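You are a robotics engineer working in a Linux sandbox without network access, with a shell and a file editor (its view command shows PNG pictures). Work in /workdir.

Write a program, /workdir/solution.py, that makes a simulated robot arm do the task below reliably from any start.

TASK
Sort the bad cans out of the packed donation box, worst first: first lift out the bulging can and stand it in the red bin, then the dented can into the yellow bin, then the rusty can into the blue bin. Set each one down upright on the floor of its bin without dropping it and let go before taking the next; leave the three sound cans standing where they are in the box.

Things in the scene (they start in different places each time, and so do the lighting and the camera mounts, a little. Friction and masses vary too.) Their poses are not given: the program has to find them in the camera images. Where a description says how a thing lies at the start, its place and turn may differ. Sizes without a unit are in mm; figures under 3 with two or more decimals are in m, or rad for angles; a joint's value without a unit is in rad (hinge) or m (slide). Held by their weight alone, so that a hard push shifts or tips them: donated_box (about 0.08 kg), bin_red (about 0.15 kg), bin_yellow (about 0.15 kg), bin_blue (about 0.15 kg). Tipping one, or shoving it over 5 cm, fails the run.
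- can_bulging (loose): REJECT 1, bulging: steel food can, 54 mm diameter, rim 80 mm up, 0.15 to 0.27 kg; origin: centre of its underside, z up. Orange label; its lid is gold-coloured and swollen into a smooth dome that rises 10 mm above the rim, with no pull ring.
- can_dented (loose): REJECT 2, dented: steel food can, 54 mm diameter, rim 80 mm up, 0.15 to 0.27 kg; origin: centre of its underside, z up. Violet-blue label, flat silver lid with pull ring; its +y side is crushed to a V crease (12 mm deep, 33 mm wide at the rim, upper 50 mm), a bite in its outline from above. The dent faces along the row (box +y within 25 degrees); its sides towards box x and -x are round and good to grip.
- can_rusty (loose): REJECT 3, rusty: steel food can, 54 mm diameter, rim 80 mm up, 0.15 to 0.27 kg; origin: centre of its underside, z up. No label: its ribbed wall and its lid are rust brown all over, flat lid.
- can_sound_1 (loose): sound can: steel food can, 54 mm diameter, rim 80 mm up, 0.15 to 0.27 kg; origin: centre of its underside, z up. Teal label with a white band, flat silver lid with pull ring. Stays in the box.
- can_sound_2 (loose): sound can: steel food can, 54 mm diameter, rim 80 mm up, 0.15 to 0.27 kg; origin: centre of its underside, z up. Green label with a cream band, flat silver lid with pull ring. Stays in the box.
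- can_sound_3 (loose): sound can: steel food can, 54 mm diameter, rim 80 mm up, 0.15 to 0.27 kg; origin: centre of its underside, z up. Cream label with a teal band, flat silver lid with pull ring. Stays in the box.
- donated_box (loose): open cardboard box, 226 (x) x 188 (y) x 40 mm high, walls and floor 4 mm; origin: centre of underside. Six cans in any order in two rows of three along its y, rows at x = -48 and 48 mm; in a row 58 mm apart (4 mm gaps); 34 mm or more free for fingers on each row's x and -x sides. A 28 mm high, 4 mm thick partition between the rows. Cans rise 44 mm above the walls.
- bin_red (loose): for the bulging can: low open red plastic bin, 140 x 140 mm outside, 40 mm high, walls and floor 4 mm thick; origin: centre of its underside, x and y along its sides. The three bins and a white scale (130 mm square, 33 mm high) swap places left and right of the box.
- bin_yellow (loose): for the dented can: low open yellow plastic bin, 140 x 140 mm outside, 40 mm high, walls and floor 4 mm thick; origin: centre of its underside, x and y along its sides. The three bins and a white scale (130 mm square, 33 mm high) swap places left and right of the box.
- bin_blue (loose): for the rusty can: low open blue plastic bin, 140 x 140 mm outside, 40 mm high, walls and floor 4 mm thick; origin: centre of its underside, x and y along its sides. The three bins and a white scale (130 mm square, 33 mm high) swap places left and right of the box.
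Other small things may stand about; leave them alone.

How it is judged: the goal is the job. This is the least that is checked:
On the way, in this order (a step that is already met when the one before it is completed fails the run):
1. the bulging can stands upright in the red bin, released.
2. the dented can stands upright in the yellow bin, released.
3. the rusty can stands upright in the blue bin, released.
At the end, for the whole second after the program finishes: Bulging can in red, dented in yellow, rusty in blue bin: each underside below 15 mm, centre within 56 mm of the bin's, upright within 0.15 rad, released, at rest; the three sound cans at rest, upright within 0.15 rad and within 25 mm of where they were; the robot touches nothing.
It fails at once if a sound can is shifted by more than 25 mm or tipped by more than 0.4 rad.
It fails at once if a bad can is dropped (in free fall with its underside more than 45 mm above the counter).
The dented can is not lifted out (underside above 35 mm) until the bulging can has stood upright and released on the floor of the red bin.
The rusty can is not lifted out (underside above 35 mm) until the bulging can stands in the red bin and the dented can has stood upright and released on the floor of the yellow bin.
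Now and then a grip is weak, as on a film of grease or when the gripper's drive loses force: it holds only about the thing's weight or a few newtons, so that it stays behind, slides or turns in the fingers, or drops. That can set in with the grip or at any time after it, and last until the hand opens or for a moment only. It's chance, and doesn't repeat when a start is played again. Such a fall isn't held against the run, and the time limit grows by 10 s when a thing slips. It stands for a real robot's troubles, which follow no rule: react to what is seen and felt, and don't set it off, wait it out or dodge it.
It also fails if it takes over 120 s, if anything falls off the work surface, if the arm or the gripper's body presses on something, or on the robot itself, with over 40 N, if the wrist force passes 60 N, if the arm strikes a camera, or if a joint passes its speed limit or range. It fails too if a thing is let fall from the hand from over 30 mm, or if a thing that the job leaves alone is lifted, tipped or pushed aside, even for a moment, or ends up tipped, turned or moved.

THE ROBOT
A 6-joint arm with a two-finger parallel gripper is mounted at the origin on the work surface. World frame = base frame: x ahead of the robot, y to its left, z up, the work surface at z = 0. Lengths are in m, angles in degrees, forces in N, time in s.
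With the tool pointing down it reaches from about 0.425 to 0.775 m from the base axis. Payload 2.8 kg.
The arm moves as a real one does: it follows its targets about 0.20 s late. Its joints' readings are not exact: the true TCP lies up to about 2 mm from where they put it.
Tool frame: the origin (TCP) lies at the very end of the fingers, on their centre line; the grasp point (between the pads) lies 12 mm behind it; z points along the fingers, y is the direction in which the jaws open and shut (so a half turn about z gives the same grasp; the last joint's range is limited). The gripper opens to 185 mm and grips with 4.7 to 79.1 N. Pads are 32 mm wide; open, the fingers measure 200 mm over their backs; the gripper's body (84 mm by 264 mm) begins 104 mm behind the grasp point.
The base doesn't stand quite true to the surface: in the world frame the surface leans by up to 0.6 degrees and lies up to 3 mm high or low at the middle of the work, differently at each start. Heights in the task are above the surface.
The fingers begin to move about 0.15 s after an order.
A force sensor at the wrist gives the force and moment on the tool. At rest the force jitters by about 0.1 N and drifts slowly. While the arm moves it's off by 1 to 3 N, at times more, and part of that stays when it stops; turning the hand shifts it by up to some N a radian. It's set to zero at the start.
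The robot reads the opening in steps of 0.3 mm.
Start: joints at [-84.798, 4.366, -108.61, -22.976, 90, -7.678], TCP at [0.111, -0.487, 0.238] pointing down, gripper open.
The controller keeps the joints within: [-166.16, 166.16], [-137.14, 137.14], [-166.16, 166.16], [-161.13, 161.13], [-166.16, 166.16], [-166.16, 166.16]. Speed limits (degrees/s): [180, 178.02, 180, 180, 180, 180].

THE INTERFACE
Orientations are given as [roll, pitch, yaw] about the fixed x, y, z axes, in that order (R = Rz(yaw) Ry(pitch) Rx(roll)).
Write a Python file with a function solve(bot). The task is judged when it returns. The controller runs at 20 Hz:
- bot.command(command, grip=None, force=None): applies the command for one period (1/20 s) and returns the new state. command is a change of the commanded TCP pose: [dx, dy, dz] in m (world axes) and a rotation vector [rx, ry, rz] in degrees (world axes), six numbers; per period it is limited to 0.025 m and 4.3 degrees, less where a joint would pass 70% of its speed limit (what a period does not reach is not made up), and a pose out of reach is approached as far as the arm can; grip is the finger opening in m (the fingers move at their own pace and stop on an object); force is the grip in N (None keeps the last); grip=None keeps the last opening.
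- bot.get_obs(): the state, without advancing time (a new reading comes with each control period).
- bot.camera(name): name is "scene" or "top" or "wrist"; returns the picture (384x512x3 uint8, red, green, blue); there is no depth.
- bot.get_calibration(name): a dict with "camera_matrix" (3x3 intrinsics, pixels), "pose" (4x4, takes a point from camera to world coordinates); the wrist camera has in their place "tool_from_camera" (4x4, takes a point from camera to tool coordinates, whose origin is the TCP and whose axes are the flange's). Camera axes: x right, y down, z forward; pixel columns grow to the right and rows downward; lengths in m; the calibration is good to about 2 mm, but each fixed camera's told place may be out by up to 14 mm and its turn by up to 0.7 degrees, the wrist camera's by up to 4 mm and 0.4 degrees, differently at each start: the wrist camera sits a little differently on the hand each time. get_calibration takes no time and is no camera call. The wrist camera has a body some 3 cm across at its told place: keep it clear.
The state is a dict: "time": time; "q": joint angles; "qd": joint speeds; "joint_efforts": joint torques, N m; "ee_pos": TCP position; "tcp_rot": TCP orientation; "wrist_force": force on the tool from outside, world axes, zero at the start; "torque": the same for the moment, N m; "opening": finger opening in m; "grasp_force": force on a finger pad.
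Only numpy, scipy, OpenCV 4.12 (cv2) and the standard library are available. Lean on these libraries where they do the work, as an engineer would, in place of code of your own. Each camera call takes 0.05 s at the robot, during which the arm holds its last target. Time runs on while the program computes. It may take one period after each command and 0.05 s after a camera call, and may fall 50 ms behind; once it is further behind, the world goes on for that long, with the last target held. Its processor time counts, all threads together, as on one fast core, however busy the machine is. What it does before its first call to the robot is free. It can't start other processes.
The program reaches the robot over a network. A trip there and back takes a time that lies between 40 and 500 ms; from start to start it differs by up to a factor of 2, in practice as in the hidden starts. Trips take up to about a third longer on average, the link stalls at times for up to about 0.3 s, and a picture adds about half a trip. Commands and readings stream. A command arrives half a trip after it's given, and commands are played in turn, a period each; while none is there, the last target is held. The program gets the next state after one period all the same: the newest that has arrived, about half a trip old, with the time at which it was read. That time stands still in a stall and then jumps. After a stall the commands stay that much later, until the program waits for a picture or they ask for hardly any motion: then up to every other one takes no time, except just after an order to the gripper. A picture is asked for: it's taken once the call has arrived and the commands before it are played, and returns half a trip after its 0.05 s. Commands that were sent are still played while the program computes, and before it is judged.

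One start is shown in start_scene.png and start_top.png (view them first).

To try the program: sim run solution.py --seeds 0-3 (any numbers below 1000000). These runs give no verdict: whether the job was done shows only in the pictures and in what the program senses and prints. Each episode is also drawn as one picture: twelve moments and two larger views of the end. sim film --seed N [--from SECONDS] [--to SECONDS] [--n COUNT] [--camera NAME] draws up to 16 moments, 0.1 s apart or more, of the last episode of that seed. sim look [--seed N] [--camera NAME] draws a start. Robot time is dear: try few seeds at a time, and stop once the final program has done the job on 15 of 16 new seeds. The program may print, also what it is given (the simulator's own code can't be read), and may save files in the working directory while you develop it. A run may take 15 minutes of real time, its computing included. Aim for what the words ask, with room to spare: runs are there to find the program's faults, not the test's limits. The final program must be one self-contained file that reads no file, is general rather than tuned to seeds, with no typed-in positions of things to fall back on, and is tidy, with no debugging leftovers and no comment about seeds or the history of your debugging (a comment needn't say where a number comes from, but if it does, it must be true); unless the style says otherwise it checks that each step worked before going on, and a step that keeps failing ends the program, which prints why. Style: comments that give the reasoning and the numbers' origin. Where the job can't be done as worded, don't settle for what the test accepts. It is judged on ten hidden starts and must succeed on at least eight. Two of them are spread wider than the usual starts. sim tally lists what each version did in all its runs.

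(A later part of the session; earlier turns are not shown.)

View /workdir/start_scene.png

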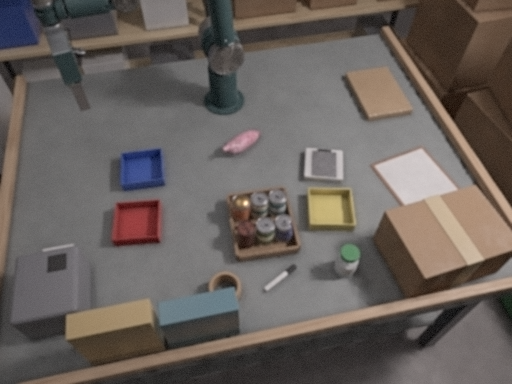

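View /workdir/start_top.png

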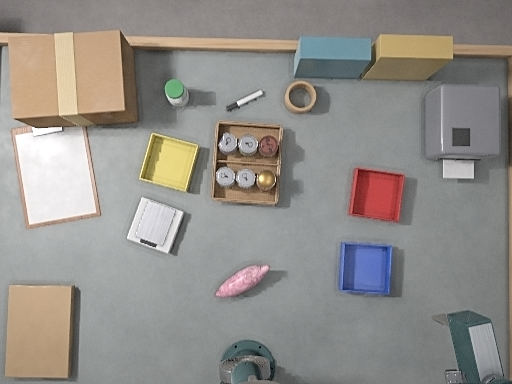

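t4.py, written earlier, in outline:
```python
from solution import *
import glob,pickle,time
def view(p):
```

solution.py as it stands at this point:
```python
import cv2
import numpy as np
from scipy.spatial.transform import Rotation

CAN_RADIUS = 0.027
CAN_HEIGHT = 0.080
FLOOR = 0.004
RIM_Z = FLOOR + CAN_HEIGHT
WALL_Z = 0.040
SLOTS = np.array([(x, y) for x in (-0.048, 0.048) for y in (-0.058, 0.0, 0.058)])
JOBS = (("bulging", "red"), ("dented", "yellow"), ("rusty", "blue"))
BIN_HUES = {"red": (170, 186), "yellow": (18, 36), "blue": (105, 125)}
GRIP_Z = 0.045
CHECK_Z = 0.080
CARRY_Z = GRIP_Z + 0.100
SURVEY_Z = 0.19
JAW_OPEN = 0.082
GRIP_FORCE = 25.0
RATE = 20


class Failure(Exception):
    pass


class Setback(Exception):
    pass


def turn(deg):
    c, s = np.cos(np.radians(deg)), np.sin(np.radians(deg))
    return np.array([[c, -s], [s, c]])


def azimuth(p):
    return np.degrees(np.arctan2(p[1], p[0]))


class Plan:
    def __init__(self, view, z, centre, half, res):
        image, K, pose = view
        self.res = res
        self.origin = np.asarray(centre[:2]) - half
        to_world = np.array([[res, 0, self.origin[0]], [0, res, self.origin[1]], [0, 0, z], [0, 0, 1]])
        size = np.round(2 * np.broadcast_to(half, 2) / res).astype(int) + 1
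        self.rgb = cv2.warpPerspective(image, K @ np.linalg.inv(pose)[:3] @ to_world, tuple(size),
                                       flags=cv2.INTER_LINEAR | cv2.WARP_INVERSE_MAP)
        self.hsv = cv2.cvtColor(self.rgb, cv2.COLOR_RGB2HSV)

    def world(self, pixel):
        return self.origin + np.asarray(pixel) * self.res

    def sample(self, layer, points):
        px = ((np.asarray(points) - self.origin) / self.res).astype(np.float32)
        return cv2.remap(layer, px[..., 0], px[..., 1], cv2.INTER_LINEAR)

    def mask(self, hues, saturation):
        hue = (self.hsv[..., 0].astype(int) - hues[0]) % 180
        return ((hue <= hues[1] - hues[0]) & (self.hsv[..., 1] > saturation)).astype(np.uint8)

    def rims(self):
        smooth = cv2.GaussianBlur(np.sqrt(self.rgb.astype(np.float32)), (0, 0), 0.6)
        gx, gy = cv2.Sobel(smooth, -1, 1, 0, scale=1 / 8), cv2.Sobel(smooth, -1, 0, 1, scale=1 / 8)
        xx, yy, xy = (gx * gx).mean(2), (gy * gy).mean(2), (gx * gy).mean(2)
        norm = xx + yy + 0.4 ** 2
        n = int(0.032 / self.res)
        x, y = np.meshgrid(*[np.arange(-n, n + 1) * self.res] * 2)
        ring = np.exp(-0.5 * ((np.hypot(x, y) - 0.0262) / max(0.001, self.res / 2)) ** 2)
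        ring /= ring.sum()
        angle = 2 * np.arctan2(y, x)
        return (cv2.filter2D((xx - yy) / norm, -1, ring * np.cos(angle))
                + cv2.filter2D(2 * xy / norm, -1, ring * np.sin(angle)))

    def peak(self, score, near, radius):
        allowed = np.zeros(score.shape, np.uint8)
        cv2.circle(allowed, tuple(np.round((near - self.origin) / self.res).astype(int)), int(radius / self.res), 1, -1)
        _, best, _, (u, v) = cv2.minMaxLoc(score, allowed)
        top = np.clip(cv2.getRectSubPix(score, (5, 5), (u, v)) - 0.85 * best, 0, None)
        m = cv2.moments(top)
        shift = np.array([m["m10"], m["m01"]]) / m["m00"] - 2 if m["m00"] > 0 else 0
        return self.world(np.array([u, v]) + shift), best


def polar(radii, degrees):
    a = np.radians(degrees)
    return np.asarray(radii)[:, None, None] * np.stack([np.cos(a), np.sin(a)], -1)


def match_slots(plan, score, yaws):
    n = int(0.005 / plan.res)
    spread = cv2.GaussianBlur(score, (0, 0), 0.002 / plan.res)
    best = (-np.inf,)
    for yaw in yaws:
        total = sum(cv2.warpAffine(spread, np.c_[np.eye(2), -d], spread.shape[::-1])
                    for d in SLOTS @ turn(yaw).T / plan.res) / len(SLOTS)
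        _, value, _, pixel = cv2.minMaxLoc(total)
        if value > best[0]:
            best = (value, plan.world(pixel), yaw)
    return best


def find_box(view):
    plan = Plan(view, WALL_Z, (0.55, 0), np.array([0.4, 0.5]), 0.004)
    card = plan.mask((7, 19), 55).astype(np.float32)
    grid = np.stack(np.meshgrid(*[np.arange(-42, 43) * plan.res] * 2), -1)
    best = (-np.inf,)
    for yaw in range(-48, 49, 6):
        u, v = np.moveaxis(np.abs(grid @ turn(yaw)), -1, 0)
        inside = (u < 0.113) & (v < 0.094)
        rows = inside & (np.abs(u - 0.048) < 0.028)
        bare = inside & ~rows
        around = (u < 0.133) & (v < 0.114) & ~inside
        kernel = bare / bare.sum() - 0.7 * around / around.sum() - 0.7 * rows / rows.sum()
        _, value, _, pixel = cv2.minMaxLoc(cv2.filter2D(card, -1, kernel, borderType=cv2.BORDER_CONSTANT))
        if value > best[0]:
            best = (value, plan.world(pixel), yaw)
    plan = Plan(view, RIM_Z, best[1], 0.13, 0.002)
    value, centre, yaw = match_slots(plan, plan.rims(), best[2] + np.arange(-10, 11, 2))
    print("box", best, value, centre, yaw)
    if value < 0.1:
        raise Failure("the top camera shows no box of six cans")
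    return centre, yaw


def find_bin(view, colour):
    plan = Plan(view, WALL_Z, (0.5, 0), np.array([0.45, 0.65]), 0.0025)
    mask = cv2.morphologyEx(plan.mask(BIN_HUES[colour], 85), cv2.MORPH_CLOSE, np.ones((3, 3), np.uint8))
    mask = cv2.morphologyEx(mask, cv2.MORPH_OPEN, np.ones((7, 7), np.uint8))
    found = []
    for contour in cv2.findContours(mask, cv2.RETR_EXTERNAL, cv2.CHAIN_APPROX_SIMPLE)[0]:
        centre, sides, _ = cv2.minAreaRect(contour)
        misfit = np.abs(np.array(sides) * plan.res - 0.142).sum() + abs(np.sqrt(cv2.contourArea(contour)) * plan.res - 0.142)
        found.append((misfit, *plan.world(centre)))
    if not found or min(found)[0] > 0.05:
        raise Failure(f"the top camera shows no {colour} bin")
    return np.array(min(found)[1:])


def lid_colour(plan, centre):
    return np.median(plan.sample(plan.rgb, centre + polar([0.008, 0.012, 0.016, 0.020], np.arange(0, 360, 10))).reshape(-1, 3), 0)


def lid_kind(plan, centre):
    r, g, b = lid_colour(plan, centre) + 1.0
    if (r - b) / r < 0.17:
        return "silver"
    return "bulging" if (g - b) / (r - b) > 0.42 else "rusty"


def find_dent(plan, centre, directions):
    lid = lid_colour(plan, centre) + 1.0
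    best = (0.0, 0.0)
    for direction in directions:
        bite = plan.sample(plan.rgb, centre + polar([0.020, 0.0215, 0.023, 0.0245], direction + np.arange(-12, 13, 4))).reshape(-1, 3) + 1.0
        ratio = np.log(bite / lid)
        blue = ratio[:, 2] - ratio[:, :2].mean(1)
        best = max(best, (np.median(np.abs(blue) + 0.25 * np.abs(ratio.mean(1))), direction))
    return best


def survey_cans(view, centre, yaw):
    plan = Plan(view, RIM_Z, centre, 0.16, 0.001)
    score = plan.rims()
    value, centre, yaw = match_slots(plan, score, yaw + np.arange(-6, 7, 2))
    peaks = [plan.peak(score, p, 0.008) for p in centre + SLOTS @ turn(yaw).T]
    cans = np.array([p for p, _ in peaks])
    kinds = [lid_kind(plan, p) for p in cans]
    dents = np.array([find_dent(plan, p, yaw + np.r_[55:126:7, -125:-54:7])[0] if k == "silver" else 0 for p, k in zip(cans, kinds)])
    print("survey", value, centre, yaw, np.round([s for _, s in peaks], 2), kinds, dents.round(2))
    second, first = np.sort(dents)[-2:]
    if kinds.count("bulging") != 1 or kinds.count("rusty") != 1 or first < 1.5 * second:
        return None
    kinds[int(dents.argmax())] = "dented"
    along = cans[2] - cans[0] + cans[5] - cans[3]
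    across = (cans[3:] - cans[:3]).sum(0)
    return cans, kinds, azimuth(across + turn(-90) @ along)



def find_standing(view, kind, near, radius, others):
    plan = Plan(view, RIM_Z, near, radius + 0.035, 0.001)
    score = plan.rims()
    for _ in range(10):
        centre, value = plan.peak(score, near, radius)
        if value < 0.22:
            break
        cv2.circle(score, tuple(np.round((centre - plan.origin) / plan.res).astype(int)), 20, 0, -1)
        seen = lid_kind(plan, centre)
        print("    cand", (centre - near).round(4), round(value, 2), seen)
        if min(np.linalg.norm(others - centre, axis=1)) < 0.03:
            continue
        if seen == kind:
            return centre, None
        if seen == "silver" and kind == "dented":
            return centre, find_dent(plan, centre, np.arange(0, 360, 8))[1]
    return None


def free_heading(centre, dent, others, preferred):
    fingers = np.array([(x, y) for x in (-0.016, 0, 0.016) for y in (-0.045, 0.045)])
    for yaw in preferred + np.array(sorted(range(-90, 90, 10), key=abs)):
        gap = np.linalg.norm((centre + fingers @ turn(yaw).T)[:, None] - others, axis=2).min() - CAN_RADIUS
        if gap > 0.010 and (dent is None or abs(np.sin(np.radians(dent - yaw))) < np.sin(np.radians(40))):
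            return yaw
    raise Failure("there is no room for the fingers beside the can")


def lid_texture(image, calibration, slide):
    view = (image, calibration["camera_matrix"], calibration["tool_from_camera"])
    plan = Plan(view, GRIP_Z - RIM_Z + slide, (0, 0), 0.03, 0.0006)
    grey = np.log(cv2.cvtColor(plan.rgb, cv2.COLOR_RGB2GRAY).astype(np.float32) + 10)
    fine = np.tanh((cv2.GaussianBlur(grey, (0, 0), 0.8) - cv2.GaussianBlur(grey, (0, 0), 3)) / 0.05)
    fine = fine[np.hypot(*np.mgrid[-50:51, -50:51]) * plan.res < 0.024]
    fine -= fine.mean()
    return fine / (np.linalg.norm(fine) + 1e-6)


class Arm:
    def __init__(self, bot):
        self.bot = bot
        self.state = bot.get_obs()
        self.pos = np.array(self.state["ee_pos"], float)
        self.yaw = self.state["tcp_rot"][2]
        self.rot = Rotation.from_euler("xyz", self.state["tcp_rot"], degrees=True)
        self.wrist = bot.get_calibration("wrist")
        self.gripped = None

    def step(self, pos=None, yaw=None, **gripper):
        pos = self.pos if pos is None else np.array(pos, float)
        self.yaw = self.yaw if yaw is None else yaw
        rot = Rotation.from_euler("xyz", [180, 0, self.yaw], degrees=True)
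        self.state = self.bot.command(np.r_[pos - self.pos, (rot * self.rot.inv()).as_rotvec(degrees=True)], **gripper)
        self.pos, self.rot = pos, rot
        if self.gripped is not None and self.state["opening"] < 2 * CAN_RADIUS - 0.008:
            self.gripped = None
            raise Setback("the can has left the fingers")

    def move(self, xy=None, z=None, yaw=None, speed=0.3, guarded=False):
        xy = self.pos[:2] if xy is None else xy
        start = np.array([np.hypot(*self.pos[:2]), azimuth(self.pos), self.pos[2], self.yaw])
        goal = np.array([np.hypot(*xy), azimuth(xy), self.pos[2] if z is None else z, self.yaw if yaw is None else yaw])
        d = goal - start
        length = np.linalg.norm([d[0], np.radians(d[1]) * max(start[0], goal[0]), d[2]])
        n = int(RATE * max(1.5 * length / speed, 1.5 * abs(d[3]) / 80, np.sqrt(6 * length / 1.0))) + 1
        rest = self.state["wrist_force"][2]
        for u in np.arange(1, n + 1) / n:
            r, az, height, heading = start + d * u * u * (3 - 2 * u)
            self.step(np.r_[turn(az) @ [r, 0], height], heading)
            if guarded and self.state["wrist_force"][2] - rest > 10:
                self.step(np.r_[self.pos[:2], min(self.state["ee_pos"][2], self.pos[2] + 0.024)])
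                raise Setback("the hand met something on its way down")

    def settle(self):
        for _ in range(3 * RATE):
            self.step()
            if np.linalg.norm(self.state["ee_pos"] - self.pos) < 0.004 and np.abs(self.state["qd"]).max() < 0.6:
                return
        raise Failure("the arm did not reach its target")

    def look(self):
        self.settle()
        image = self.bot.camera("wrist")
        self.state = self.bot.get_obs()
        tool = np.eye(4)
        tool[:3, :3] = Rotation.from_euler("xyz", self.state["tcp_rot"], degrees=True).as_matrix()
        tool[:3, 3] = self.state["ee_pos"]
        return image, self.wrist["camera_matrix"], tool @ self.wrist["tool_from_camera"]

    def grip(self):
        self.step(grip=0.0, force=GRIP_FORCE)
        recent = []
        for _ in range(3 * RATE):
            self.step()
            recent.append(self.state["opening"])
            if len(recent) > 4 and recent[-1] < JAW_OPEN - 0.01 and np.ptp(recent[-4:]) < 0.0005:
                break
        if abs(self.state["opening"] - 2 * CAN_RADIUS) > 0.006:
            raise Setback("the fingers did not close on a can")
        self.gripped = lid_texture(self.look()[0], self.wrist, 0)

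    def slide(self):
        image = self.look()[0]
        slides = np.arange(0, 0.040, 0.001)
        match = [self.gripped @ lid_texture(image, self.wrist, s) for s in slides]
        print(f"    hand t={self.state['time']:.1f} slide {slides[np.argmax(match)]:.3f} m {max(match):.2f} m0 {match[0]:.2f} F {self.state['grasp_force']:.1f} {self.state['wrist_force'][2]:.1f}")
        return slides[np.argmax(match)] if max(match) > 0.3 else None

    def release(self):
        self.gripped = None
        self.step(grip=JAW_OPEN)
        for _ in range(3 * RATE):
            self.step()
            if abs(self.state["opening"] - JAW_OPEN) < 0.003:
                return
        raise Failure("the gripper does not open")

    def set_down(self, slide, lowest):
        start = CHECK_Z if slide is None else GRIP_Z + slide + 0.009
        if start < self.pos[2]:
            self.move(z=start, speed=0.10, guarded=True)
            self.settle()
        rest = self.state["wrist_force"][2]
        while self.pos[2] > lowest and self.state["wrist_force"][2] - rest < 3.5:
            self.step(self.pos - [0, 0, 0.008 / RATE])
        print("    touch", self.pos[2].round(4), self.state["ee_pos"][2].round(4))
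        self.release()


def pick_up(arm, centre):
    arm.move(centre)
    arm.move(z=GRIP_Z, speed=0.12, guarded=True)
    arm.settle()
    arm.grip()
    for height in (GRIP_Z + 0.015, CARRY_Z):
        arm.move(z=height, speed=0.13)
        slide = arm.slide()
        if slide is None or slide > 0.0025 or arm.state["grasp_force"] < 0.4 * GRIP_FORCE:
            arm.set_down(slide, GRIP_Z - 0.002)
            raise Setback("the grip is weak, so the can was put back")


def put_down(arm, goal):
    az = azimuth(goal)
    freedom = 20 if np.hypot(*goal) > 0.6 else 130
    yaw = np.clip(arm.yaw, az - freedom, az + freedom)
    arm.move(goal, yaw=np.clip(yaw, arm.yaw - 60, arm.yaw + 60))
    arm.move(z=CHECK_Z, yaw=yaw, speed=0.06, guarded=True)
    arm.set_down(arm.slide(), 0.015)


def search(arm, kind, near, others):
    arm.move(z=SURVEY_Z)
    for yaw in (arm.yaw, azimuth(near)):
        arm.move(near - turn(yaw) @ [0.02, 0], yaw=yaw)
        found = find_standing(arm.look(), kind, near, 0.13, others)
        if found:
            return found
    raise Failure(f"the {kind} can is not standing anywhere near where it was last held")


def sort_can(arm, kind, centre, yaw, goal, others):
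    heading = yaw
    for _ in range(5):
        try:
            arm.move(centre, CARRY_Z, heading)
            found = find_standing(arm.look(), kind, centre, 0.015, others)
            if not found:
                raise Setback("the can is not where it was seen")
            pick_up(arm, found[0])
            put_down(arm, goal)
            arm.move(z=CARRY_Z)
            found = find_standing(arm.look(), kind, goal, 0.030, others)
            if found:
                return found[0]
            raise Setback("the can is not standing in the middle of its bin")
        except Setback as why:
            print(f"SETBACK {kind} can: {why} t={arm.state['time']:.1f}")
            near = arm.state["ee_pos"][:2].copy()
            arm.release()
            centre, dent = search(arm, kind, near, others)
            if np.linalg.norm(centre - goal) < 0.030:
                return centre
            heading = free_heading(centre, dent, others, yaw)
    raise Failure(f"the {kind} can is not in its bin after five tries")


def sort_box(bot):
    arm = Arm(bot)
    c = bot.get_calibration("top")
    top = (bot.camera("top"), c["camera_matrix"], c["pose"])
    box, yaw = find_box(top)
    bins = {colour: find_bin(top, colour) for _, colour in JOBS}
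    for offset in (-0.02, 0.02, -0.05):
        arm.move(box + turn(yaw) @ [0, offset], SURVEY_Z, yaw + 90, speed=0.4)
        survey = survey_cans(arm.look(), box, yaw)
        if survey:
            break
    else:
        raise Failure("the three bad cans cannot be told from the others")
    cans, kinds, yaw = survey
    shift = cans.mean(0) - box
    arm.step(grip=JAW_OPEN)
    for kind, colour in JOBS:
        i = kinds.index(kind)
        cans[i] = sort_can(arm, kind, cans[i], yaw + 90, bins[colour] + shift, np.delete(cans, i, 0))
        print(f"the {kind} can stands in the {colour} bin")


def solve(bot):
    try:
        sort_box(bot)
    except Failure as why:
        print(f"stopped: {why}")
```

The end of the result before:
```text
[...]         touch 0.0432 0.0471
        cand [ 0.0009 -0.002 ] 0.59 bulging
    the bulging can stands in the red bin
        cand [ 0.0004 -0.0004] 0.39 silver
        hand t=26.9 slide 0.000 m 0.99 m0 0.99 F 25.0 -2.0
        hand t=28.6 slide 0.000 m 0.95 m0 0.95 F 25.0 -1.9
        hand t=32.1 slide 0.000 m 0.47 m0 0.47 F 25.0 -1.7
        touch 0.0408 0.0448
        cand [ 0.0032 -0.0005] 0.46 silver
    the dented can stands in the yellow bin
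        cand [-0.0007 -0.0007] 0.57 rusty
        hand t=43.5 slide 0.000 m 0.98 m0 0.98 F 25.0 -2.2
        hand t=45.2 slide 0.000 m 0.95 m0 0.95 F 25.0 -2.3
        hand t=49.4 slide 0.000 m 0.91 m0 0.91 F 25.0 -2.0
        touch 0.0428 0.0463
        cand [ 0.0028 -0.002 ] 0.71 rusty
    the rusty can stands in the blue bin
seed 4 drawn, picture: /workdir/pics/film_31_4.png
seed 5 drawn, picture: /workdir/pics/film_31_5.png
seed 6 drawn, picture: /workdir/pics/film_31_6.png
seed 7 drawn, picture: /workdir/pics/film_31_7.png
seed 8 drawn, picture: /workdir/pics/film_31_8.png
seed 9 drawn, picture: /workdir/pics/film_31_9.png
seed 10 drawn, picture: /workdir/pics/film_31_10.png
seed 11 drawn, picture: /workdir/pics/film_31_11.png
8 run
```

```bash
cd /workdir; cat > t7.py <<'E'
import solution as S, io, contextlib
from solution import *
from t4 import view
import glob,pickle
rng=np.random.default_rng(0)
F={};bad=0;n=0;D=[]
for f in sorted(glob.glob('d/r_*')):
    pics=pickle.load(open(f,'rb'))[1]
    ref=None
    for t in range(13):
        g=np.ones(3) if t==0 else rng.uniform(.55,1.35)*rng.uniform(.9,1.1,3)
        A=lambda im:np.clip(im*g+rng.normal(0,2*(t>0),im.shape),0,255).astype(np.uint8)
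        c=pics[0][2];top=(A(pics[0][1]),c['camera_matrix'],c['pose']);v=view(pics[1]);v=(A(v[0]),)+v[1:];n+=1
        try:
          with contextlib.redirect_stdout(io.StringIO()):
            b,y=find_box(top);B=np.array([find_bin(top,k) for k in BIN_HUES]);r=survey_cans(v,b,y)
          if t==0:
            ref=b,B,r;pl=Plan(v,RIM_Z,b,.16,.001)
            for p,k in zip(r[0],r[1]):
                R,G,Bl=lid_colour(pl,p)+1.;F.setdefault(k,[]).append(((R-Bl)/R,(G-Bl)/(R-Bl+1e-3),np.ptp([R,G,Bl])/max(R,G,Bl)))
          if r is None: print(f,g.round(2),'survey none');bad+=1;continue
          e=(abs(b-ref[0]).max(),abs(B-ref[1]).max(),abs(r[0]-ref[2][0]).max())
          if max(e)>.005 or list(r[1])!=list(ref[2][1]): print(f,g.round(2),np.round(e,4),r[1]==ref[2][1]);bad+=1
        except Failure as e: print(f,g.round(2),e);bad+=1
print(bad,n)
for k,v in F.items(): print(k,np.min(v,0).round(2),np.max(v,0).round(2))
E
python3 t7.py
```

View /workdir/pics/film_31_6.png

```text
d/r_025c24b8.pkl [0.73 0.62 0.63] the top camera shows no yellow bin
d/r_025c24b8.pkl [1.  1.2 1. ] survey none
d/r_025c24b8.pkl [1.27 1.26 1.39] the top camera shows no yellow bin
d/r_025c24b8.pkl [1.32 1.3  1.34] the top camera shows no yellow bin
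d/r_027c8fa4.pkl [0.98 0.85 1.  ] the top camera shows no yellow bin
d/r_027c8fa4.pkl [1.16 1.36 1.2 ] survey none
d/r_027c8fa4.pkl [0.57 0.68 0.61] survey none
d/r_027dbb3f.pkl [0.76 0.89 0.85] survey none
d/r_027dbb3f.pkl [0.92 0.8  0.82] the top camera shows no yellow bin
d/r_027dbb3f.pkl [0.7  0.57 0.6 ] the top camera shows no yellow bin
d/r_0282ac41.pkl [0.72 0.67 0.64] [0.     0.0051 0.0001] True
d/r_0282ac41.pkl [1.19 1.11 1.04] [0.     0.005  0.0001] True
d/r_0282ac41.pkl [0.7  0.64 0.78] the top camera shows no yellow bin
d/r_0282ac41.pkl [0.98 0.87 1.  ] the top camera shows no yellow bin
d/r_0282ac41.pkl [1.12 1.04 1.21] survey none
d/r_0282ac41.pkl [1.05 1.   1.21] survey none
d/r_0282ac41.pkl [0.93 0.83 0.85] [0.     0.0062 0.0001] True
d/r_028351fb.pkl [1.13 1.   1.22] the top camera shows no yellow bin
d/r_028351fb.pkl [1.32 1.19 1.38] the top camera shows no yellow bin
d/r_0284ee4f.pkl [0.68 0.62 0.71] the top camera shows no yellow bin
d/r_0284ee4f.pkl [1.19 1.28 1.11] [0.026  0.0009 0.1132] False
d/r_0284ee4f.pkl [0.84 0.76 0.74] [0.     0.0064 0.0003] True
d/r_02962a4a.pkl [1.14 1.18 1.31] [0.     0.0063 0.0001] True
d/r_02962a4a.pkl [0.81 0.87 0.72] [0.     0.0063 0.    ] True
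d/r_02962a4a.pkl [0.77 0.67 0.73] the top camera shows no yellow bin
d/r_02962a4a.pkl [0.85 0.81 0.75] [0.    0.005 0.   ] True
d/r_02988088.pkl [1.14 1.11 1.29] [0.     0.005  0.0001] True
d/r_02988088.pkl [0.94 0.98 0.9 ] [0.     0.005  0.0001] True
d/r_02988088.pkl [1.13 1.04 1.11] the top camera shows no yellow bin
d/r_02988088.pkl [1.21 1.39 1.26] survey none
d/r_02988088.pkl [1.2  1.1  1.06] [0.     0.0041 0.0053] True
d/r_02a80829.pkl [0.86 0.98 0.85] survey none
d/r_02a80829.pkl [1.04 1.19 1.11] survey none
d/r_02a80829.pkl [0.88 1.   0.88] survey none
d/r_02b5f099.pkl [1.14 1.07 1.26] the top camera shows no box of six cans
d/r_02b5f099.pkl [0.96 0.82 0.94] the top camera shows no yellow bin
d/r_02b5f099.pkl [1.08 0.89 1.02] the top camera shows no yellow bin
d/r_02ba59cb.pkl [1.12 1.02 1.21] the top camera shows no box of six cans
38 156
silver [-0.06 -2.    0.01] [0.01 4.   0.06]
bulging [0.43 0.56 0.43] [0.46 0.66 0.46]
rusty [0.34 0.15 0.34] [0.42 0.21 0.42]
dented [-6.e-02 -1.e+03  1.e-02] [0.   4.   0.06]
```

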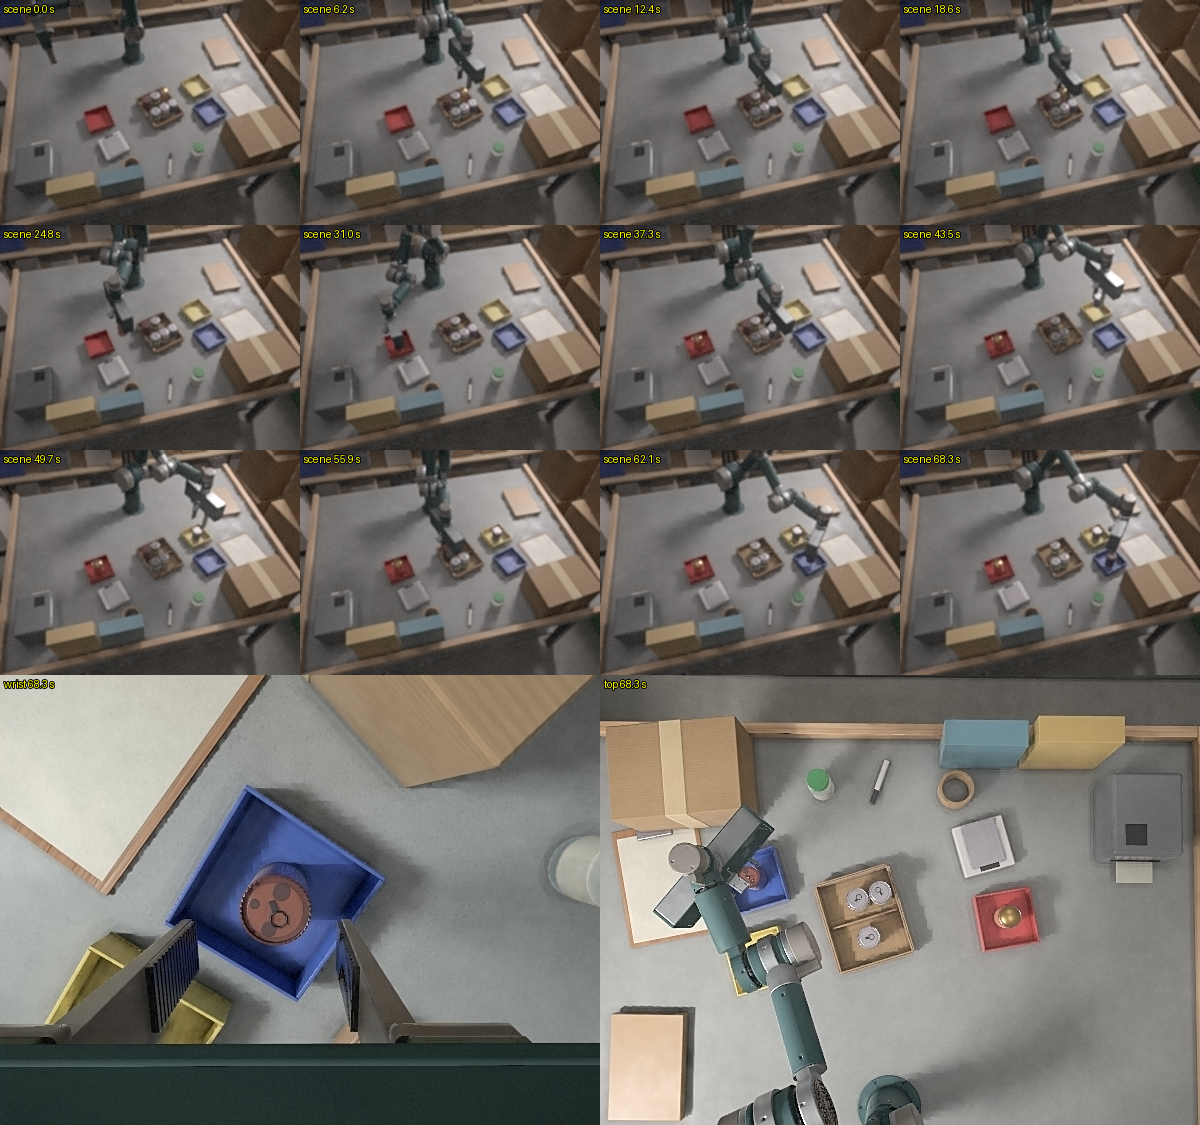

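```bash
cd /workdir; cat > solution.py <<'E'
"""Sort the bulging, dented and rusty cans out of the donation box into their bins.

The top camera finds the box and the bins roughly, the wrist camera finds the six lids and tells
them apart. Each can is gripped across its row, watched for slipping, lowered until the bin's floor
is felt, and looked at once more before the next is taken. Lengths are in m, angles in degrees.
"""
import cv2
import numpy as np
from scipy.spatial.transform import Rotation

# From the task description.
RATE = 20
CAN_RADIUS = 0.027
RIM_Z = 0.004 + 0.080       # a can's rim when it stands on the floor of the box or of a bin
WALL_Z = 0.040              # the box and the bins are equally high
SLOTS = np.array([(x, y) for x in (-0.048, 0.048) for y in (-0.058, 0.0, 0.058)])
JOBS = (("bulging", "red"), ("dented", "yellow"), ("rusty", "blue"))

# OpenCV hues (0-180, wrapping). In the top camera's pictures the red bin is near 0, the yellow
# one 21-27, the blue one near 113 and cardboard 13-16.
BIN_HUES = {"red": (170, 187), "yellow": (18, 36), "blue": (104, 125)}
CARDBOARD_HUES = (7, 19)

# Heights of the fingertips.
GRIP_Z = 0.045              # 5 mm above the walls; the pads cover the can's top 39 mm
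CHECK_Z = 0.080             # below RIM_Z: a can that slips here lands while still between the pads
CARRY_Z = GRIP_Z + 0.100    # the carried can passes 20 mm above the other rims
SURVEY_Z = 0.190            # the whole box fits into the wrist camera's picture

JAW_OPEN = 0.082            # the 7.5 mm fingers go down near the middle of the 42 mm between rows
GRIP_FORCE = 25.0           # nine times the heaviest can's weight
MIN_RIM = 0.2               # lids score 0.3 to 0.7 in Plan.rims
IN_BIN = 0.030              # a can 39 mm from a bin's centre could touch its wall
MAX_TWIST = 130             # hand's yaw against the arm's bearing; keeps joint 6 inside its 166
TRIES = 5


class Failure(Exception):
    """The job cannot go on."""


class Setback(Exception):
    """A step went wrong, and the can has to be found and gripped afresh."""


def turn(deg):
    c, s = np.cos(np.radians(deg)), np.sin(np.radians(deg))
    return np.array([[c, -s], [s, c]])


def azimuth(p):
    return np.degrees(np.arctan2(p[1], p[0]))


def polar(radii, degrees):
    a = np.radians(degrees)
    return np.asarray(radii)[:, None, None] * np.stack([np.cos(a), np.sin(a)], -1)


# ---------------------------------------------------------------------------------------- vision

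def balanced(image):
    """Take the light's tint out of a picture: most of its dull pixels show the grey counter."""
    pixels = image[::4, ::4].reshape(-1, 3).astype(float)
    dull = pixels[np.ptp(pixels, axis=1) <= 0.3 * pixels.max(1)]
    grey = np.median(dull, 0) + 1
    return cv2.transform(image, np.diag(grey.mean() / grey))


class Plan:
    """A view (picture, camera matrix, camera pose) redrawn true to scale on the level plane at
    height z. It reaches `half` to each side of `centre`; columns run along x, rows along y."""

    def __init__(self, view, z, centre, half, res):
        image, matrix, pose = view
        self.res = res
        self.origin = np.asarray(centre) - half
        to_world = np.array([[res, 0, self.origin[0]], [0, res, self.origin[1]], [0, 0, z], [0, 0, 1]])
        size = np.round(2 * np.broadcast_to(half, 2) / res).astype(int) + 1
        self.rgb = cv2.warpPerspective(image, matrix @ np.linalg.inv(pose)[:3] @ to_world, tuple(size),
                                       flags=cv2.INTER_LINEAR | cv2.WARP_INVERSE_MAP)
        self.hsv = cv2.cvtColor(self.rgb, cv2.COLOR_RGB2HSV)

    def world(self, pixel):
        return self.origin + np.asarray(pixel) * self.res

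    def pixel(self, point):
        return tuple(np.round((point - self.origin) / self.res).astype(int))

    def colours(self, points):
        """The colours under a 2-D array of points, plus 1 so that ratios are safe."""
        px = ((points - self.origin) / self.res).astype(np.float32)
        return cv2.remap(self.rgb, px[..., 0], px[..., 1], cv2.INTER_LINEAR).reshape(-1, 3) + 1.0

    def mask(self, hues, saturation):
        hue = (self.hsv[..., 0].astype(int) - hues[0]) % 180
        return ((hue <= hues[1] - hues[0]) & (self.hsv[..., 1] > saturation)).astype(np.uint8)

    def rims(self):
        """For each pixel, how well the edges round it follow a can's rim (1 is perfect).

        Edge directions count, not their sign or strength, so dull and shiny lids score alike."""
        smooth = cv2.GaussianBlur(np.sqrt(self.rgb.astype(np.float32)), (0, 0), 0.6)
        gx, gy = cv2.Sobel(smooth, -1, 1, 0, scale=1 / 8), cv2.Sobel(smooth, -1, 0, 1, scale=1 / 8)
        xx, yy, xy = (gx * gx).mean(2), (gy * gy).mean(2), (gx * gy).mean(2)
        norm = xx + yy + 0.4 ** 2       # the constant keeps noise and faint texture from counting
        n = int(0.032 / self.res)
        x, y = np.meshgrid(*[np.arange(-n, n + 1) * self.res] * 2)
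        # The rim is a bead some 3 mm wide, so the ring lies a little inside the can's radius.
        ring = np.exp(-0.5 * ((np.hypot(x, y) - (CAN_RADIUS - 0.0008)) / 0.001) ** 2)
        ring /= ring.sum()
        angle = 2 * np.arctan2(y, x)
        return (cv2.filter2D((xx - yy) / norm, -1, ring * np.cos(angle))
                + cv2.filter2D(2 * xy / norm, -1, ring * np.sin(angle)))

    def peak(self, score, near, radius):
        """Place and value of the best score within `radius` of `near`."""
        allowed = np.zeros(score.shape, np.uint8)
        cv2.circle(allowed, self.pixel(near), int(radius / self.res), 1, -1)
        _, best, _, pixel = cv2.minMaxLoc(score, allowed)
        return self.world(pixel), best


def match_slots(plan, score, yaws):
    """Fit the two rows of three to a map of rim scores: (mean score, box centre, box yaw)."""
    spread = cv2.GaussianBlur(score, (0, 0), 0.002 / plan.res)    # cans stand a little off their slots
    fits = []
    for yaw in yaws:
        total = sum(cv2.warpAffine(spread, np.c_[np.eye(2), -d], spread.shape[::-1])
                    for d in SLOTS @ turn(yaw).T / plan.res)
        _, value, _, pixel = cv2.minMaxLoc(total)
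        fits.append((value / len(SLOTS), plan.world(pixel), yaw))
    return max(fits, key=lambda fit: fit[0])


def find_box(view):
    """Centre and yaw of the box in the top view.

    It is a 226 x 188 mm patch of cardboard with two rows of something else in it, which sets it
    apart from closed cartons. The six rims then confirm and refine it."""
    plan = Plan(view, WALL_Z, (0.55, 0), np.array([0.4, 0.5]), 0.004)     # the arm's reach ahead
    cardboard = plan.mask(CARDBOARD_HUES, 55).astype(np.float32)
    grid = np.stack(np.meshgrid(*[np.arange(-42, 43) * plan.res] * 2), -1)
    fits = []
    for yaw in range(-48, 49, 6):
        u, v = np.moveaxis(np.abs(grid @ turn(yaw)), -1, 0)
        inside = (u < 0.113) & (v < 0.094)
        rows = inside & (np.abs(u - 0.048) < 0.028)
        bare = inside & ~rows
        around = (u < 0.133) & (v < 0.114) & ~inside
        kernel = bare / bare.sum() - 0.7 * around / around.sum() - 0.7 * rows / rows.sum()
        response = cv2.filter2D(cardboard, -1, kernel, borderType=cv2.BORDER_CONSTANT)
        _, value, _, pixel = cv2.minMaxLoc(response)
        fits.append((value, plan.world(pixel), yaw))
    _, centre, yaw = max(fits, key=lambda fit: fit[0])
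    plan = Plan(view, RIM_Z, centre, 0.13, 0.002)
    value, centre, yaw = match_slots(plan, plan.rims(), yaw + np.arange(-10, 11, 2))
    if value < 0.15:        # the box scores 0.3 and more
        raise Failure("the top camera shows no box of six cans")
    return centre, yaw


def find_bin(view, colour):
    """Centre of the patch of this colour that is most like a full 140 mm square in the top view.

    Looser and tighter colour limits are tried, since yellow lies close to cardboard."""
    plan = Plan(view, WALL_Z, (0.5, 0), np.array([0.45, 0.65]), 0.0025)
    low, high = BIN_HUES[colour]
    patches = []
    for margin, saturation in ((0, 85), (2, 60), (2, 85), (0, 105), (-2, 105)):
        mask = plan.mask((low + margin, high - margin), saturation)
        mask = cv2.morphologyEx(mask, cv2.MORPH_CLOSE, np.ones((3, 3), np.uint8))
        mask = cv2.morphologyEx(mask, cv2.MORPH_OPEN, np.ones((7, 7), np.uint8))
        for contour in cv2.findContours(mask, cv2.RETR_EXTERNAL, cv2.CHAIN_APPROX_SIMPLE)[0]:
            centre, sides, _ = cv2.minAreaRect(contour)
            sizes = np.r_[sides, np.sqrt(cv2.contourArea(contour))] * plan.res
            patches.append((np.abs(sizes - 0.140).sum(), *plan.world(centre)))
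    if not patches or min(patches)[0] > 0.06:       # bins misfit by under 0.02, other things over 0.12
        raise Failure(f"the top camera shows no {colour} bin")
    return np.array(min(patches)[1:])


def lid_colour(plan, centre):
    return np.median(plan.colours(centre + polar([0.008, 0.012, 0.016, 0.020], np.arange(0, 360, 10))), 0)


def lid_kind(plan, centre):
    """"silver", "bulging" (gold), "rusty", or None for any other colour.

    The limits lie between the values seen in wrist pictures: saturation is under 0.1 for silver and
    over 0.3 for the others; green lies 0.6 of the way from blue to red in gold, 0.2 in rust."""
    r, g, b = colour = lid_colour(plan, centre)
    if np.ptp(colour) < 0.2 * colour.max():
        return "silver"
    if r < colour.max():
        return None
    return "bulging" if g - b > 0.39 * (r - b) else "rusty"


def find_dent(plan, centre, directions):
    """(score, direction) of the place just inside the rim that is least like the lid.

    In the bite the violet-blue label shows, or shadow; a change of tint counts for more than one of
    brightness, which glints cause too. Sound lids score about 0.1 at most, the dent over 0.25."""
    lid = lid_colour(plan, centre)
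    scores = []
    for direction in directions:
        bite = centre + polar([0.020, 0.0215, 0.023, 0.0245], direction + np.arange(-12, 13, 4))
        ratio = np.log(plan.colours(bite) / lid)
        tint = ratio[:, 2] - ratio[:, :2].mean(1)
        scores.append((np.median(np.abs(tint) + 0.25 * np.abs(ratio.mean(1))), direction))
    return max(scores)


def survey_cans(view, centre, yaw):
    """(places, kinds, box yaw) of the six cans in a wrist view, or None if it leaves doubt."""
    plan = Plan(view, RIM_Z, centre, 0.16, 0.001)
    score = plan.rims()
    _, centre, yaw = match_slots(plan, score, yaw + np.arange(-8, 9, 2))
    cans, values = map(np.array, zip(*(plan.peak(score, p, 0.008) for p in centre + SLOTS @ turn(yaw).T)))
    kinds = [lid_kind(plan, p) for p in cans]
    along_row = yaw + np.r_[55:126:7, -125:-54:7]       # the dent faces along the row within 25 degrees
    dents = [find_dent(plan, p, along_row)[0] if kind == "silver" else 0 for p, kind in zip(cans, kinds)]
    second, first = sorted(dents)[-2:]
    if values.min() < MIN_RIM or kinds.count("bulging") != 1 or kinds.count("rusty") != 1 or first < 1.5 * second:
        return None
    kinds[int(np.argmax(dents))] = "dented"
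    across = (cans[3:] - cans[:3]).sum(0)
    along = cans[2] - cans[0] + cans[5] - cans[3]
    return cans, kinds, azimuth(across + turn(-90) @ along)


def find_standing(view, kind, near, radius, others):
    """(centre, direction of its dent or None) of this can if it stands within `radius` of `near`.

    Only an upright can shows a round rim of the right size at the right height."""
    plan = Plan(view, RIM_Z, near, radius + 0.035, 0.001)
    score = plan.rims()
    while True:
        centre, value = plan.peak(score, near, radius)
        if value < MIN_RIM:
            return None
        cv2.circle(score, plan.pixel(centre), int(0.020 / plan.res), 0, -1)
        if np.linalg.norm(others - centre, axis=1).min() < CAN_RADIUS:
            continue
        seen = lid_kind(plan, centre)
        if seen == kind:
            return centre, None
        if seen == "silver" and kind == "dented":
            return centre, find_dent(plan, centre, np.arange(0, 360, 8))[1]


def lid_texture(image, calibration, slide):
    """The fine pattern of a held can's lid as a unit vector, supposing it slid down by `slide`."""
    view = (image, calibration["camera_matrix"], calibration["tool_from_camera"])
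    plan = Plan(view, GRIP_Z - RIM_Z + slide, (0, 0), 0.03, 0.0006)     # in the tool frame
    grey = np.log(cv2.cvtColor(plan.rgb, cv2.COLOR_RGB2GRAY).astype(np.float32) + 10)
    # Band-pass and clip, so that shading and glints, which change on the way, count for little.
    fine = np.tanh((cv2.GaussianBlur(grey, (0, 0), 0.8) - cv2.GaussianBlur(grey, (0, 0), 3)) / 0.05)
    fine = fine[np.hypot(*(np.indices(fine.shape) - len(fine) // 2)) * plan.res < CAN_RADIUS - 0.003]
    fine -= fine.mean()
    return fine / (np.linalg.norm(fine) + 1e-6)


# ---------------------------------------------------------------------------------------- motion

class Arm:
    """The arm with its tool pointing down. `pos` and `yaw` are the commanded pose."""

    def __init__(self, bot):
        self.bot = bot
        self.state = bot.get_obs()
        self.pos = np.array(self.state["ee_pos"], float)
        self.yaw = self.state["tcp_rot"][2]
        self.rot = Rotation.from_euler("xyz", self.state["tcp_rot"], degrees=True)
        self.wrist = bot.get_calibration("wrist")
        self.held = None        # the lid's texture at the grip, while a can is held

    @property
    def push(self):
        """Upward force on the tool. Its zero wanders, so only changes are used."""
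        return self.state["wrist_force"][2]

    def step(self, pos=None, yaw=None, **gripper):
        """One control period; raises Setback as soon as the fingers close past a held can."""
        pos = self.pos if pos is None else np.array(pos, float)
        self.yaw = self.yaw if yaw is None else yaw
        rot = Rotation.from_euler("xyz", [180, 0, self.yaw], degrees=True)
        change = np.r_[pos - self.pos, (rot * self.rot.inv()).as_rotvec(degrees=True)]
        self.state = self.bot.command(change, **gripper)
        self.pos, self.rot = pos, rot
        if self.held is not None and self.state["opening"] < 2 * CAN_RADIUS - 0.008:
            raise Setback("it has left the fingers")

    def move(self, xy=None, z=None, yaw=None, speed=0.3, guarded=False):
        """Move smoothly on an arc about the base, which stays inside the ring the arm can reach.

        A guarded move backs off and returns False if something pushes the tool up."""
        xy = self.pos[:2] if xy is None else xy
        start = np.array([np.hypot(*self.pos[:2]), azimuth(self.pos), self.pos[2], self.yaw])
        goal = np.array([np.hypot(*xy), azimuth(xy), self.pos[2] if z is None else z,
                         self.yaw if yaw is None else yaw])
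        d = goal - start
        length = np.linalg.norm([d[0], np.radians(d[1]) * max(start[0], goal[0]), d[2]])
        # The cubic profile peaks at 1.5 times its mean speed and at an acceleration of 6 length / T^2,
        # held to 1 m/s^2. Turning at 80 degrees/s stays under the controller's 4.3 per period.
        n = int(RATE * max(1.5 * length / speed, 1.5 * abs(d[3]) / 80, np.sqrt(6 * length))) + 1
        rest = self.push
        for u in np.arange(1, n + 1) / n:
            radius, bearing, height, heading = start + d * u * u * (3 - 2 * u)
            self.step(np.r_[turn(bearing) @ [radius, 0], height], heading)
            if guarded and self.push - rest > 10:       # well above the sensor's 3 N error in motion
                clear = self.state["ee_pos"][2] + 0.004
                while self.pos[2] < clear:
                    self.step(self.pos + [0, 0, 0.005])
                return False
        return True

    def wait(self, done):
        """Hold still until done(state), for 3 s at most: far longer than the lag and a link stall."""
        for _ in range(3 * RATE):
            self.step()
            if done(self.state):
                return True
        return False

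    def settle(self):
        # At rest the reading lies up to 2 mm from the commanded place.
        if not self.wait(lambda s: np.linalg.norm(s["ee_pos"] - self.pos) < 0.004 and np.abs(s["qd"]).max() < 0.6):
            raise Failure("the arm did not reach its target")

    def look(self):
        """A wrist view, taken at rest so that the link's delay cannot falsify its pose."""
        self.settle()
        image = balanced(self.bot.camera("wrist"))
        self.state = self.bot.get_obs()
        tool = np.eye(4)
        tool[:3, :3] = Rotation.from_euler("xyz", self.state["tcp_rot"], degrees=True).as_matrix()
        tool[:3, 3] = self.state["ee_pos"]
        return image, self.wrist["camera_matrix"], tool @ self.wrist["tool_from_camera"]

    def grip(self):
        self.step(grip=0.0, force=GRIP_FORCE)
        self.wait(lambda s: s["opening"] < 2 * CAN_RADIUS + 0.002)
        for _ in range(4):      # the force builds up, or empty fingers close further
            self.step()
        if abs(self.state["opening"] - 2 * CAN_RADIUS) > 0.006:
            raise Setback("the fingers did not close on it")
        self.held = lid_texture(self.look()[0], self.wrist, 0)

    def release(self):
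        self.held = None
        self.step(grip=JAW_OPEN)
        if not self.wait(lambda s: abs(s["opening"] - JAW_OPEN) < 0.003):
            raise Failure("the gripper does not open")

    def slide(self):
        """How far the held can has slid down since the grip, or None if the picture does not tell.

        The true slide matches with about 0.9, less once the light has changed."""
        image = self.look()[0]
        slides = np.arange(0, RIM_Z - GRIP_Z, 0.001)
        match = [self.held @ lid_texture(image, self.wrist, s) for s in slides]
        return slides[np.argmax(match)] if max(match) > 0.3 else None

    def set_down(self, slide, lowest):
        """Lower the held can until the floor is felt, then let go.

        A weak grip slides before it passes on much force, so the descent also ends at `lowest`,
        which is below any height at which the can could still hang free."""
        # The last 9 mm cover the surface's lean between box and bin (4 mm) and two TCP errors.
        start = CHECK_Z if slide is None else GRIP_Z + slide + 0.009
        if start < self.pos[2]:
            self.move(z=start, speed=0.10, guarded=True)
        self.settle()
        rest = self.push
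        # Contact builds up about 5 N per mm; at 8 mm/s the lag adds some 2 mm, so about 10 N.
        while self.pos[2] > lowest and self.push - rest < 3.5:
            self.step(self.pos - [0, 0, 0.008 / RATE])
        self.release()


# ------------------------------------------------------------------------------------------- job

def pick_up(arm, centre):
    """Grip a can and lift it straight up, slowly, since its neighbours are 4 mm away.

    The grip is checked just off the floor and again before leaving the box. If it is weak the can
    goes back to where it stood, instead of being carried over the others."""
    arm.move(centre)
    if not arm.move(z=GRIP_Z, speed=0.12, guarded=True):
        raise Setback("the fingers met something on the way down")
    arm.settle()
    arm.grip()
    for height in (GRIP_Z + 0.015, CARRY_Z):
        arm.move(z=height, speed=0.13)
        slide = arm.slide()
        if slide is None or slide > 0.0025 or arm.state["grasp_force"] < 0.4 * GRIP_FORCE:
            arm.set_down(slide, lowest=GRIP_Z - 0.002)
            raise Setback("the grip was weak, so it was put back")


def put_down(arm, goal):
    """Carry the can to its bin and stand it there."""
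    # Far out, the gripper's 264 mm body is laid across the arm's bearing, so that it does not stick
    # out towards the tall things beyond the work area. Most of a long turn is made over the bin,
    # which keeps the time short in which a slipping can would land somewhere else.
    twist = 20 if np.hypot(*goal) > 0.6 else MAX_TWIST
    yaw = np.clip(arm.yaw, azimuth(goal) - twist, azimuth(goal) + twist)
    arm.move(goal, yaw=np.clip(yaw, arm.yaw - 60, arm.yaw + 60))
    arm.move(z=CHECK_Z, yaw=yaw, speed=0.06, guarded=True)
    arm.set_down(arm.slide(), lowest=0.015)     # the fingertips stay clear of the bin's floor


def search(arm, kind, near, others):
    """Look for a can round the place where it was last held, if need be from a second side."""
    arm.move(z=SURVEY_Z)
    side = -90 if arm.yaw > azimuth(near) else 90
    for yaw in (arm.yaw, arm.yaw + side):
        arm.move(near, yaw=yaw)
        found = find_standing(arm.look(), kind, near, 0.13, others)
        if found:
            return found
    raise Failure(f"the {kind} can is not standing near where it was last held; it may have toppled")


def free_heading(centre, dent, others, preferred):
    """The hand's yaw nearest to `preferred` that keeps the pads off other cans and off the dent."""
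    fingers = np.array([(x, y) for x in (-0.016, 0, 0.016) for y in (-0.045, 0.045)])
    headings = azimuth(centre) + np.arange(-MAX_TWIST, MAX_TWIST + 1, 5)
    for yaw in sorted(headings, key=lambda h: abs(h - preferred)):
        gap = np.linalg.norm((centre + fingers @ turn(yaw).T)[:, None] - others, axis=2).min() - CAN_RADIUS
        # The dent spans 38 degrees each way; within 40 of the tool's x axis it misses both pads.
        if gap > 0.010 and (dent is None or abs(np.sin(np.radians(dent - yaw))) < np.sin(np.radians(40))):
            return yaw
    raise Failure("there is no room for the fingers beside the can")


def sort_can(arm, kind, centre, across_row, goal, others):
    """Bring one can to its bin, and return the place where it is seen standing there."""
    heading = across_row
    for _ in range(TRIES):
        try:
            arm.move(centre, CARRY_Z, heading)
            found = find_standing(arm.look(), kind, centre, 0.012, others)
            if not found:
                raise Setback("it is not where it was seen")
            pick_up(arm, found[0])
            put_down(arm, goal)
            arm.move(z=CARRY_Z)
            found = find_standing(arm.look(), kind, goal, IN_BIN, others)
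            if not found:
                raise Setback("it is not standing in the middle of its bin")
            return found[0]
        except Setback as why:
            print(f"{arm.state['time']:.1f} s, {kind} can: {why}")
            near = np.array(arm.state["ee_pos"][:2])
            arm.release()
            centre, dent = search(arm, kind, near, others)
            if np.linalg.norm(centre - goal) < IN_BIN:
                return centre
            heading = free_heading(centre, dent, others, across_row)
    raise Failure(f"the {kind} can is not in its bin after {TRIES} tries")


def sort_box(bot):
    arm = Arm(bot)
    calibration = bot.get_calibration("top")
    top = (balanced(bot.camera("top")), calibration["camera_matrix"], calibration["pose"])
    box, yaw = find_box(top)
    bins = {colour: find_bin(top, colour) for _, colour in JOBS}

    # At the box's yaw + 90 the jaws open across the rows, and the wrist camera is on the box's
    # +y side, from where it looks into the dent. Other places along the row move the glints.
    for offset in (-0.02, 0.02, -0.05):
        arm.move(box + turn(yaw) @ [0, offset], SURVEY_Z, yaw + 90, speed=0.4)
        survey = survey_cans(arm.look(), box, yaw)
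        if survey:
            break
    else:
        raise Failure("the three bad cans cannot be told from the others")
    cans, kinds, yaw = survey

    # The top camera's pose error shifts all it sees nearly alike. Both cameras have seen the cans,
    # so the difference corrects the bins.
    shift = cans.mean(0) - box
    arm.step(grip=JAW_OPEN)
    for kind, colour in JOBS:
        i = kinds.index(kind)
        cans[i] = sort_can(arm, kind, cans[i], yaw + 90, bins[colour] + shift, np.delete(cans, i, 0))
        print(f"{arm.state['time']:.1f} s, {kind} can: stands in the {colour} bin")


def solve(bot):
    try:
        sort_box(bot)
    except Failure as why:
        print(f"stopped: {why}")
E
sed -i 's/A=lambda im:np.clip(\(.*\)).astype(np.uint8)/A=lambda im:balanced(np.clip(\1).astype(np.uint8))/; s/max(e)>.005/max(e)>.007/' t7.py; python3 t7.py
python3 - <<'E'
# rim scores where no can stands
from solution import *
from t4 import view
import glob,pickle
for f in sorted(glob.glob('d/r_*')):
    pics=pickle.load(open(f,'rb'))[1];out=[]
    for p in pics[1:]:
        if p[3]['ee_pos'][2]>.135 and p[3]['opening']>.07:
            v=view(p);pl=Plan((balanced(v[0]),)+v[1:],RIM_Z,p[3]['ee_pos'][:2],.165,.001);s=pl.rims();L=[]
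            for k in range(9):
                c,val=pl.peak(s,p[3]['ee_pos'][:2],.13);cv2.circle(s,pl.pixel(c),20,0,-1)
                if .17<val<.33:L.append('%.2f%s'%(val,str(lid_kind(pl,c))[0]))
            out.append(','.join(L))
    print(out)
E
```

```text
d/r_025c24b8.pkl [1.34 1.17 1.13] the top camera shows no yellow bin
1 156
silver [-0.09  0.29  0.01] [0.e+00 2.e+03 8.e-02]
bulging [0.41 0.59 0.41] [0.46 0.66 0.46]
rusty [0.34 0.1  0.34] [0.42 0.2  0.42]
dented [-0.07  0.33  0.02] [0.e+00 2.e+03 7.e-02]
['0.19s', '0.21s,0.20b,0.19b', '0.24r,0.23r', '0.26s,0.26r,0.20s,0.19b', '0.24s,0.23s,0.23s,0.23b,0.22s,0.20s,0.20b,0.19s', '0.25s,0.21s,0.20s,0.19b,0.19b', '0.24N,0.20N,0.19r,0.19s,0.19s,0.19N,0.18s']
['0.20r,0.19s,0.19s', '0.32s,0.20s,0.20s,0.19s', '0.26s,0.26r,0.21r,0.21r,0.20s,0.19r,0.19s', '0.27s,0.27s,0.21b,0.18N,0.18r,0.18s', '0.23b,0.21b,0.20s,0.20s,0.18s,0.17b', '0.22b,0.18s,0.17s,0.17s', '0.26N,0.22N,0.20s,0.20s,0.19s,0.17s']
['0.21s,0.20s,0.20s', '0.29b,0.22s,0.22r,0.21s,0.20r,0.19s,0.18s,0.17s', '0.23b,0.23b,0.22s,0.18s,0.17s', '0.21N,0.20N,0.20s,0.19s,0.18s,0.18N']
['0.21r,0.17s', '0.29s,0.23r,0.20s,0.18b', '0.25s,0.24r,0.23r,0.17s', '0.20s,0.19s,0.19b,0.18s,0.18s,0.18s', '0.24s,0.23b,0.23b,0.22s,0.20r,0.17s,0.17s', '0.22b,0.20s,0.19s,0.19s,0.18s', '0.23N,0.20N,0.19s,0.18s']
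['0.24r,0.22b,0.19s', '0.23r,0.21s,0.19s,0.19s,0.19s,0.18s,0.17s', '0.24b,0.23s,0.22s,0.21s,0.20b,0.19b,0.18s,0.18b', '0.25s,0.23N,0.22s,0.22s,0.21s,0.19N,0.19s,0.18s']
['0.21s,0.19s,0.19b', '0.24s,0.22b,0.17s', '0.29s,0.25r,0.25s,0.22r,0.21s,0.20s,0.20s,0.20r', '0.24s,0.23s,0.18s', '0.22b,0.22s,0.21b,0.19b,0.18s', '0.22s,0.20b,0.20s,0.19N,0.18s', '0.24N,0.24N,0.21s,0.19N,0.18s']
['0.24s,0.23r,0.20b', '0.23s,0.21s,0.21s,0.20s,0.20r,0.20s,0.20r,0.18r', '0.24b,0.24b,0.17s,0.17s,0.17s', '0.28N,0.23s,0.23s,0.22s,0.22s,0.21s,0.19N']
['0.19s,0.18b,0.18s', '0.22r,0.22r,0.20s,0.19s,0.19s,0.19s,0.18s,0.18r', '0.21b,0.21s,0.20s,0.20s,0.20b,0.20s,0.19s', '0.25s,0.23N,0.22s,0.21s,0.21N,0.21s,0.19s,0.19s']
['0.31r,0.20s,0.18s,0.18s', '0.33r,0.31s,0.22s,0.19r', '0.23s,0.20r,0.19r', '0.18s', '0.21b,0.20s,0.18b,0.17s', '0.21s,0.20r,0.17s', '0.22N,0.19N,0.17s,0.17s']
['0.19s', '0.27s,0.24s,0.24b,0.23r,0.21r,0.21s', '0.26r,0.20r,0.20b,0.18s,0.17s', '0.24s,0.24b,0.24s,0.20s,0.19s', '0.25b,0.24b,0.18s,0.17s', '0.23b,0.22s,0.20s,0.20b,0.20s', '0.27N,0.23s,0.20N,0.20s,0.19s,0.19s']
['0.25b,0.22s,0.20b', '0.25b,0.22s,0.22s,0.20s,0.19b', '0.21s,0.19b,0.19b,0.19s', '0.33s,0.24s,0.23b,0.21b,0.21s,0.20s', '0.24r,0.22r,0.18s,0.18s,0.17s', '0.29r,0.26N,0.21N,0.19s,0.19b,0.18b,0.18s', '0.22b,0.22b,0.20s,0.20s,0.19s,0.18s,0.18s,0.18s', '0.23r,0.20b,0.20b,0.17s', '0.28s,0.26N,0.25s,0.24b,0.23b,0.23s,0.21N,0.21s']
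['0.24s,0.20s,0.18s', '0.20s,0.19s,0.19s', '0.23r,0.22r,0.20r,0.18s,0.17s', '0.24s,0.21s,0.19b,0.18b,0.18s', '0.25b,0.22s,0.21b,0.20s,0.20s,0.19b,0.18s', '0.23b,0.21s,0.21s,0.21b,0.19b', '0.27N,0.20N,0.19N,0.18s']
```

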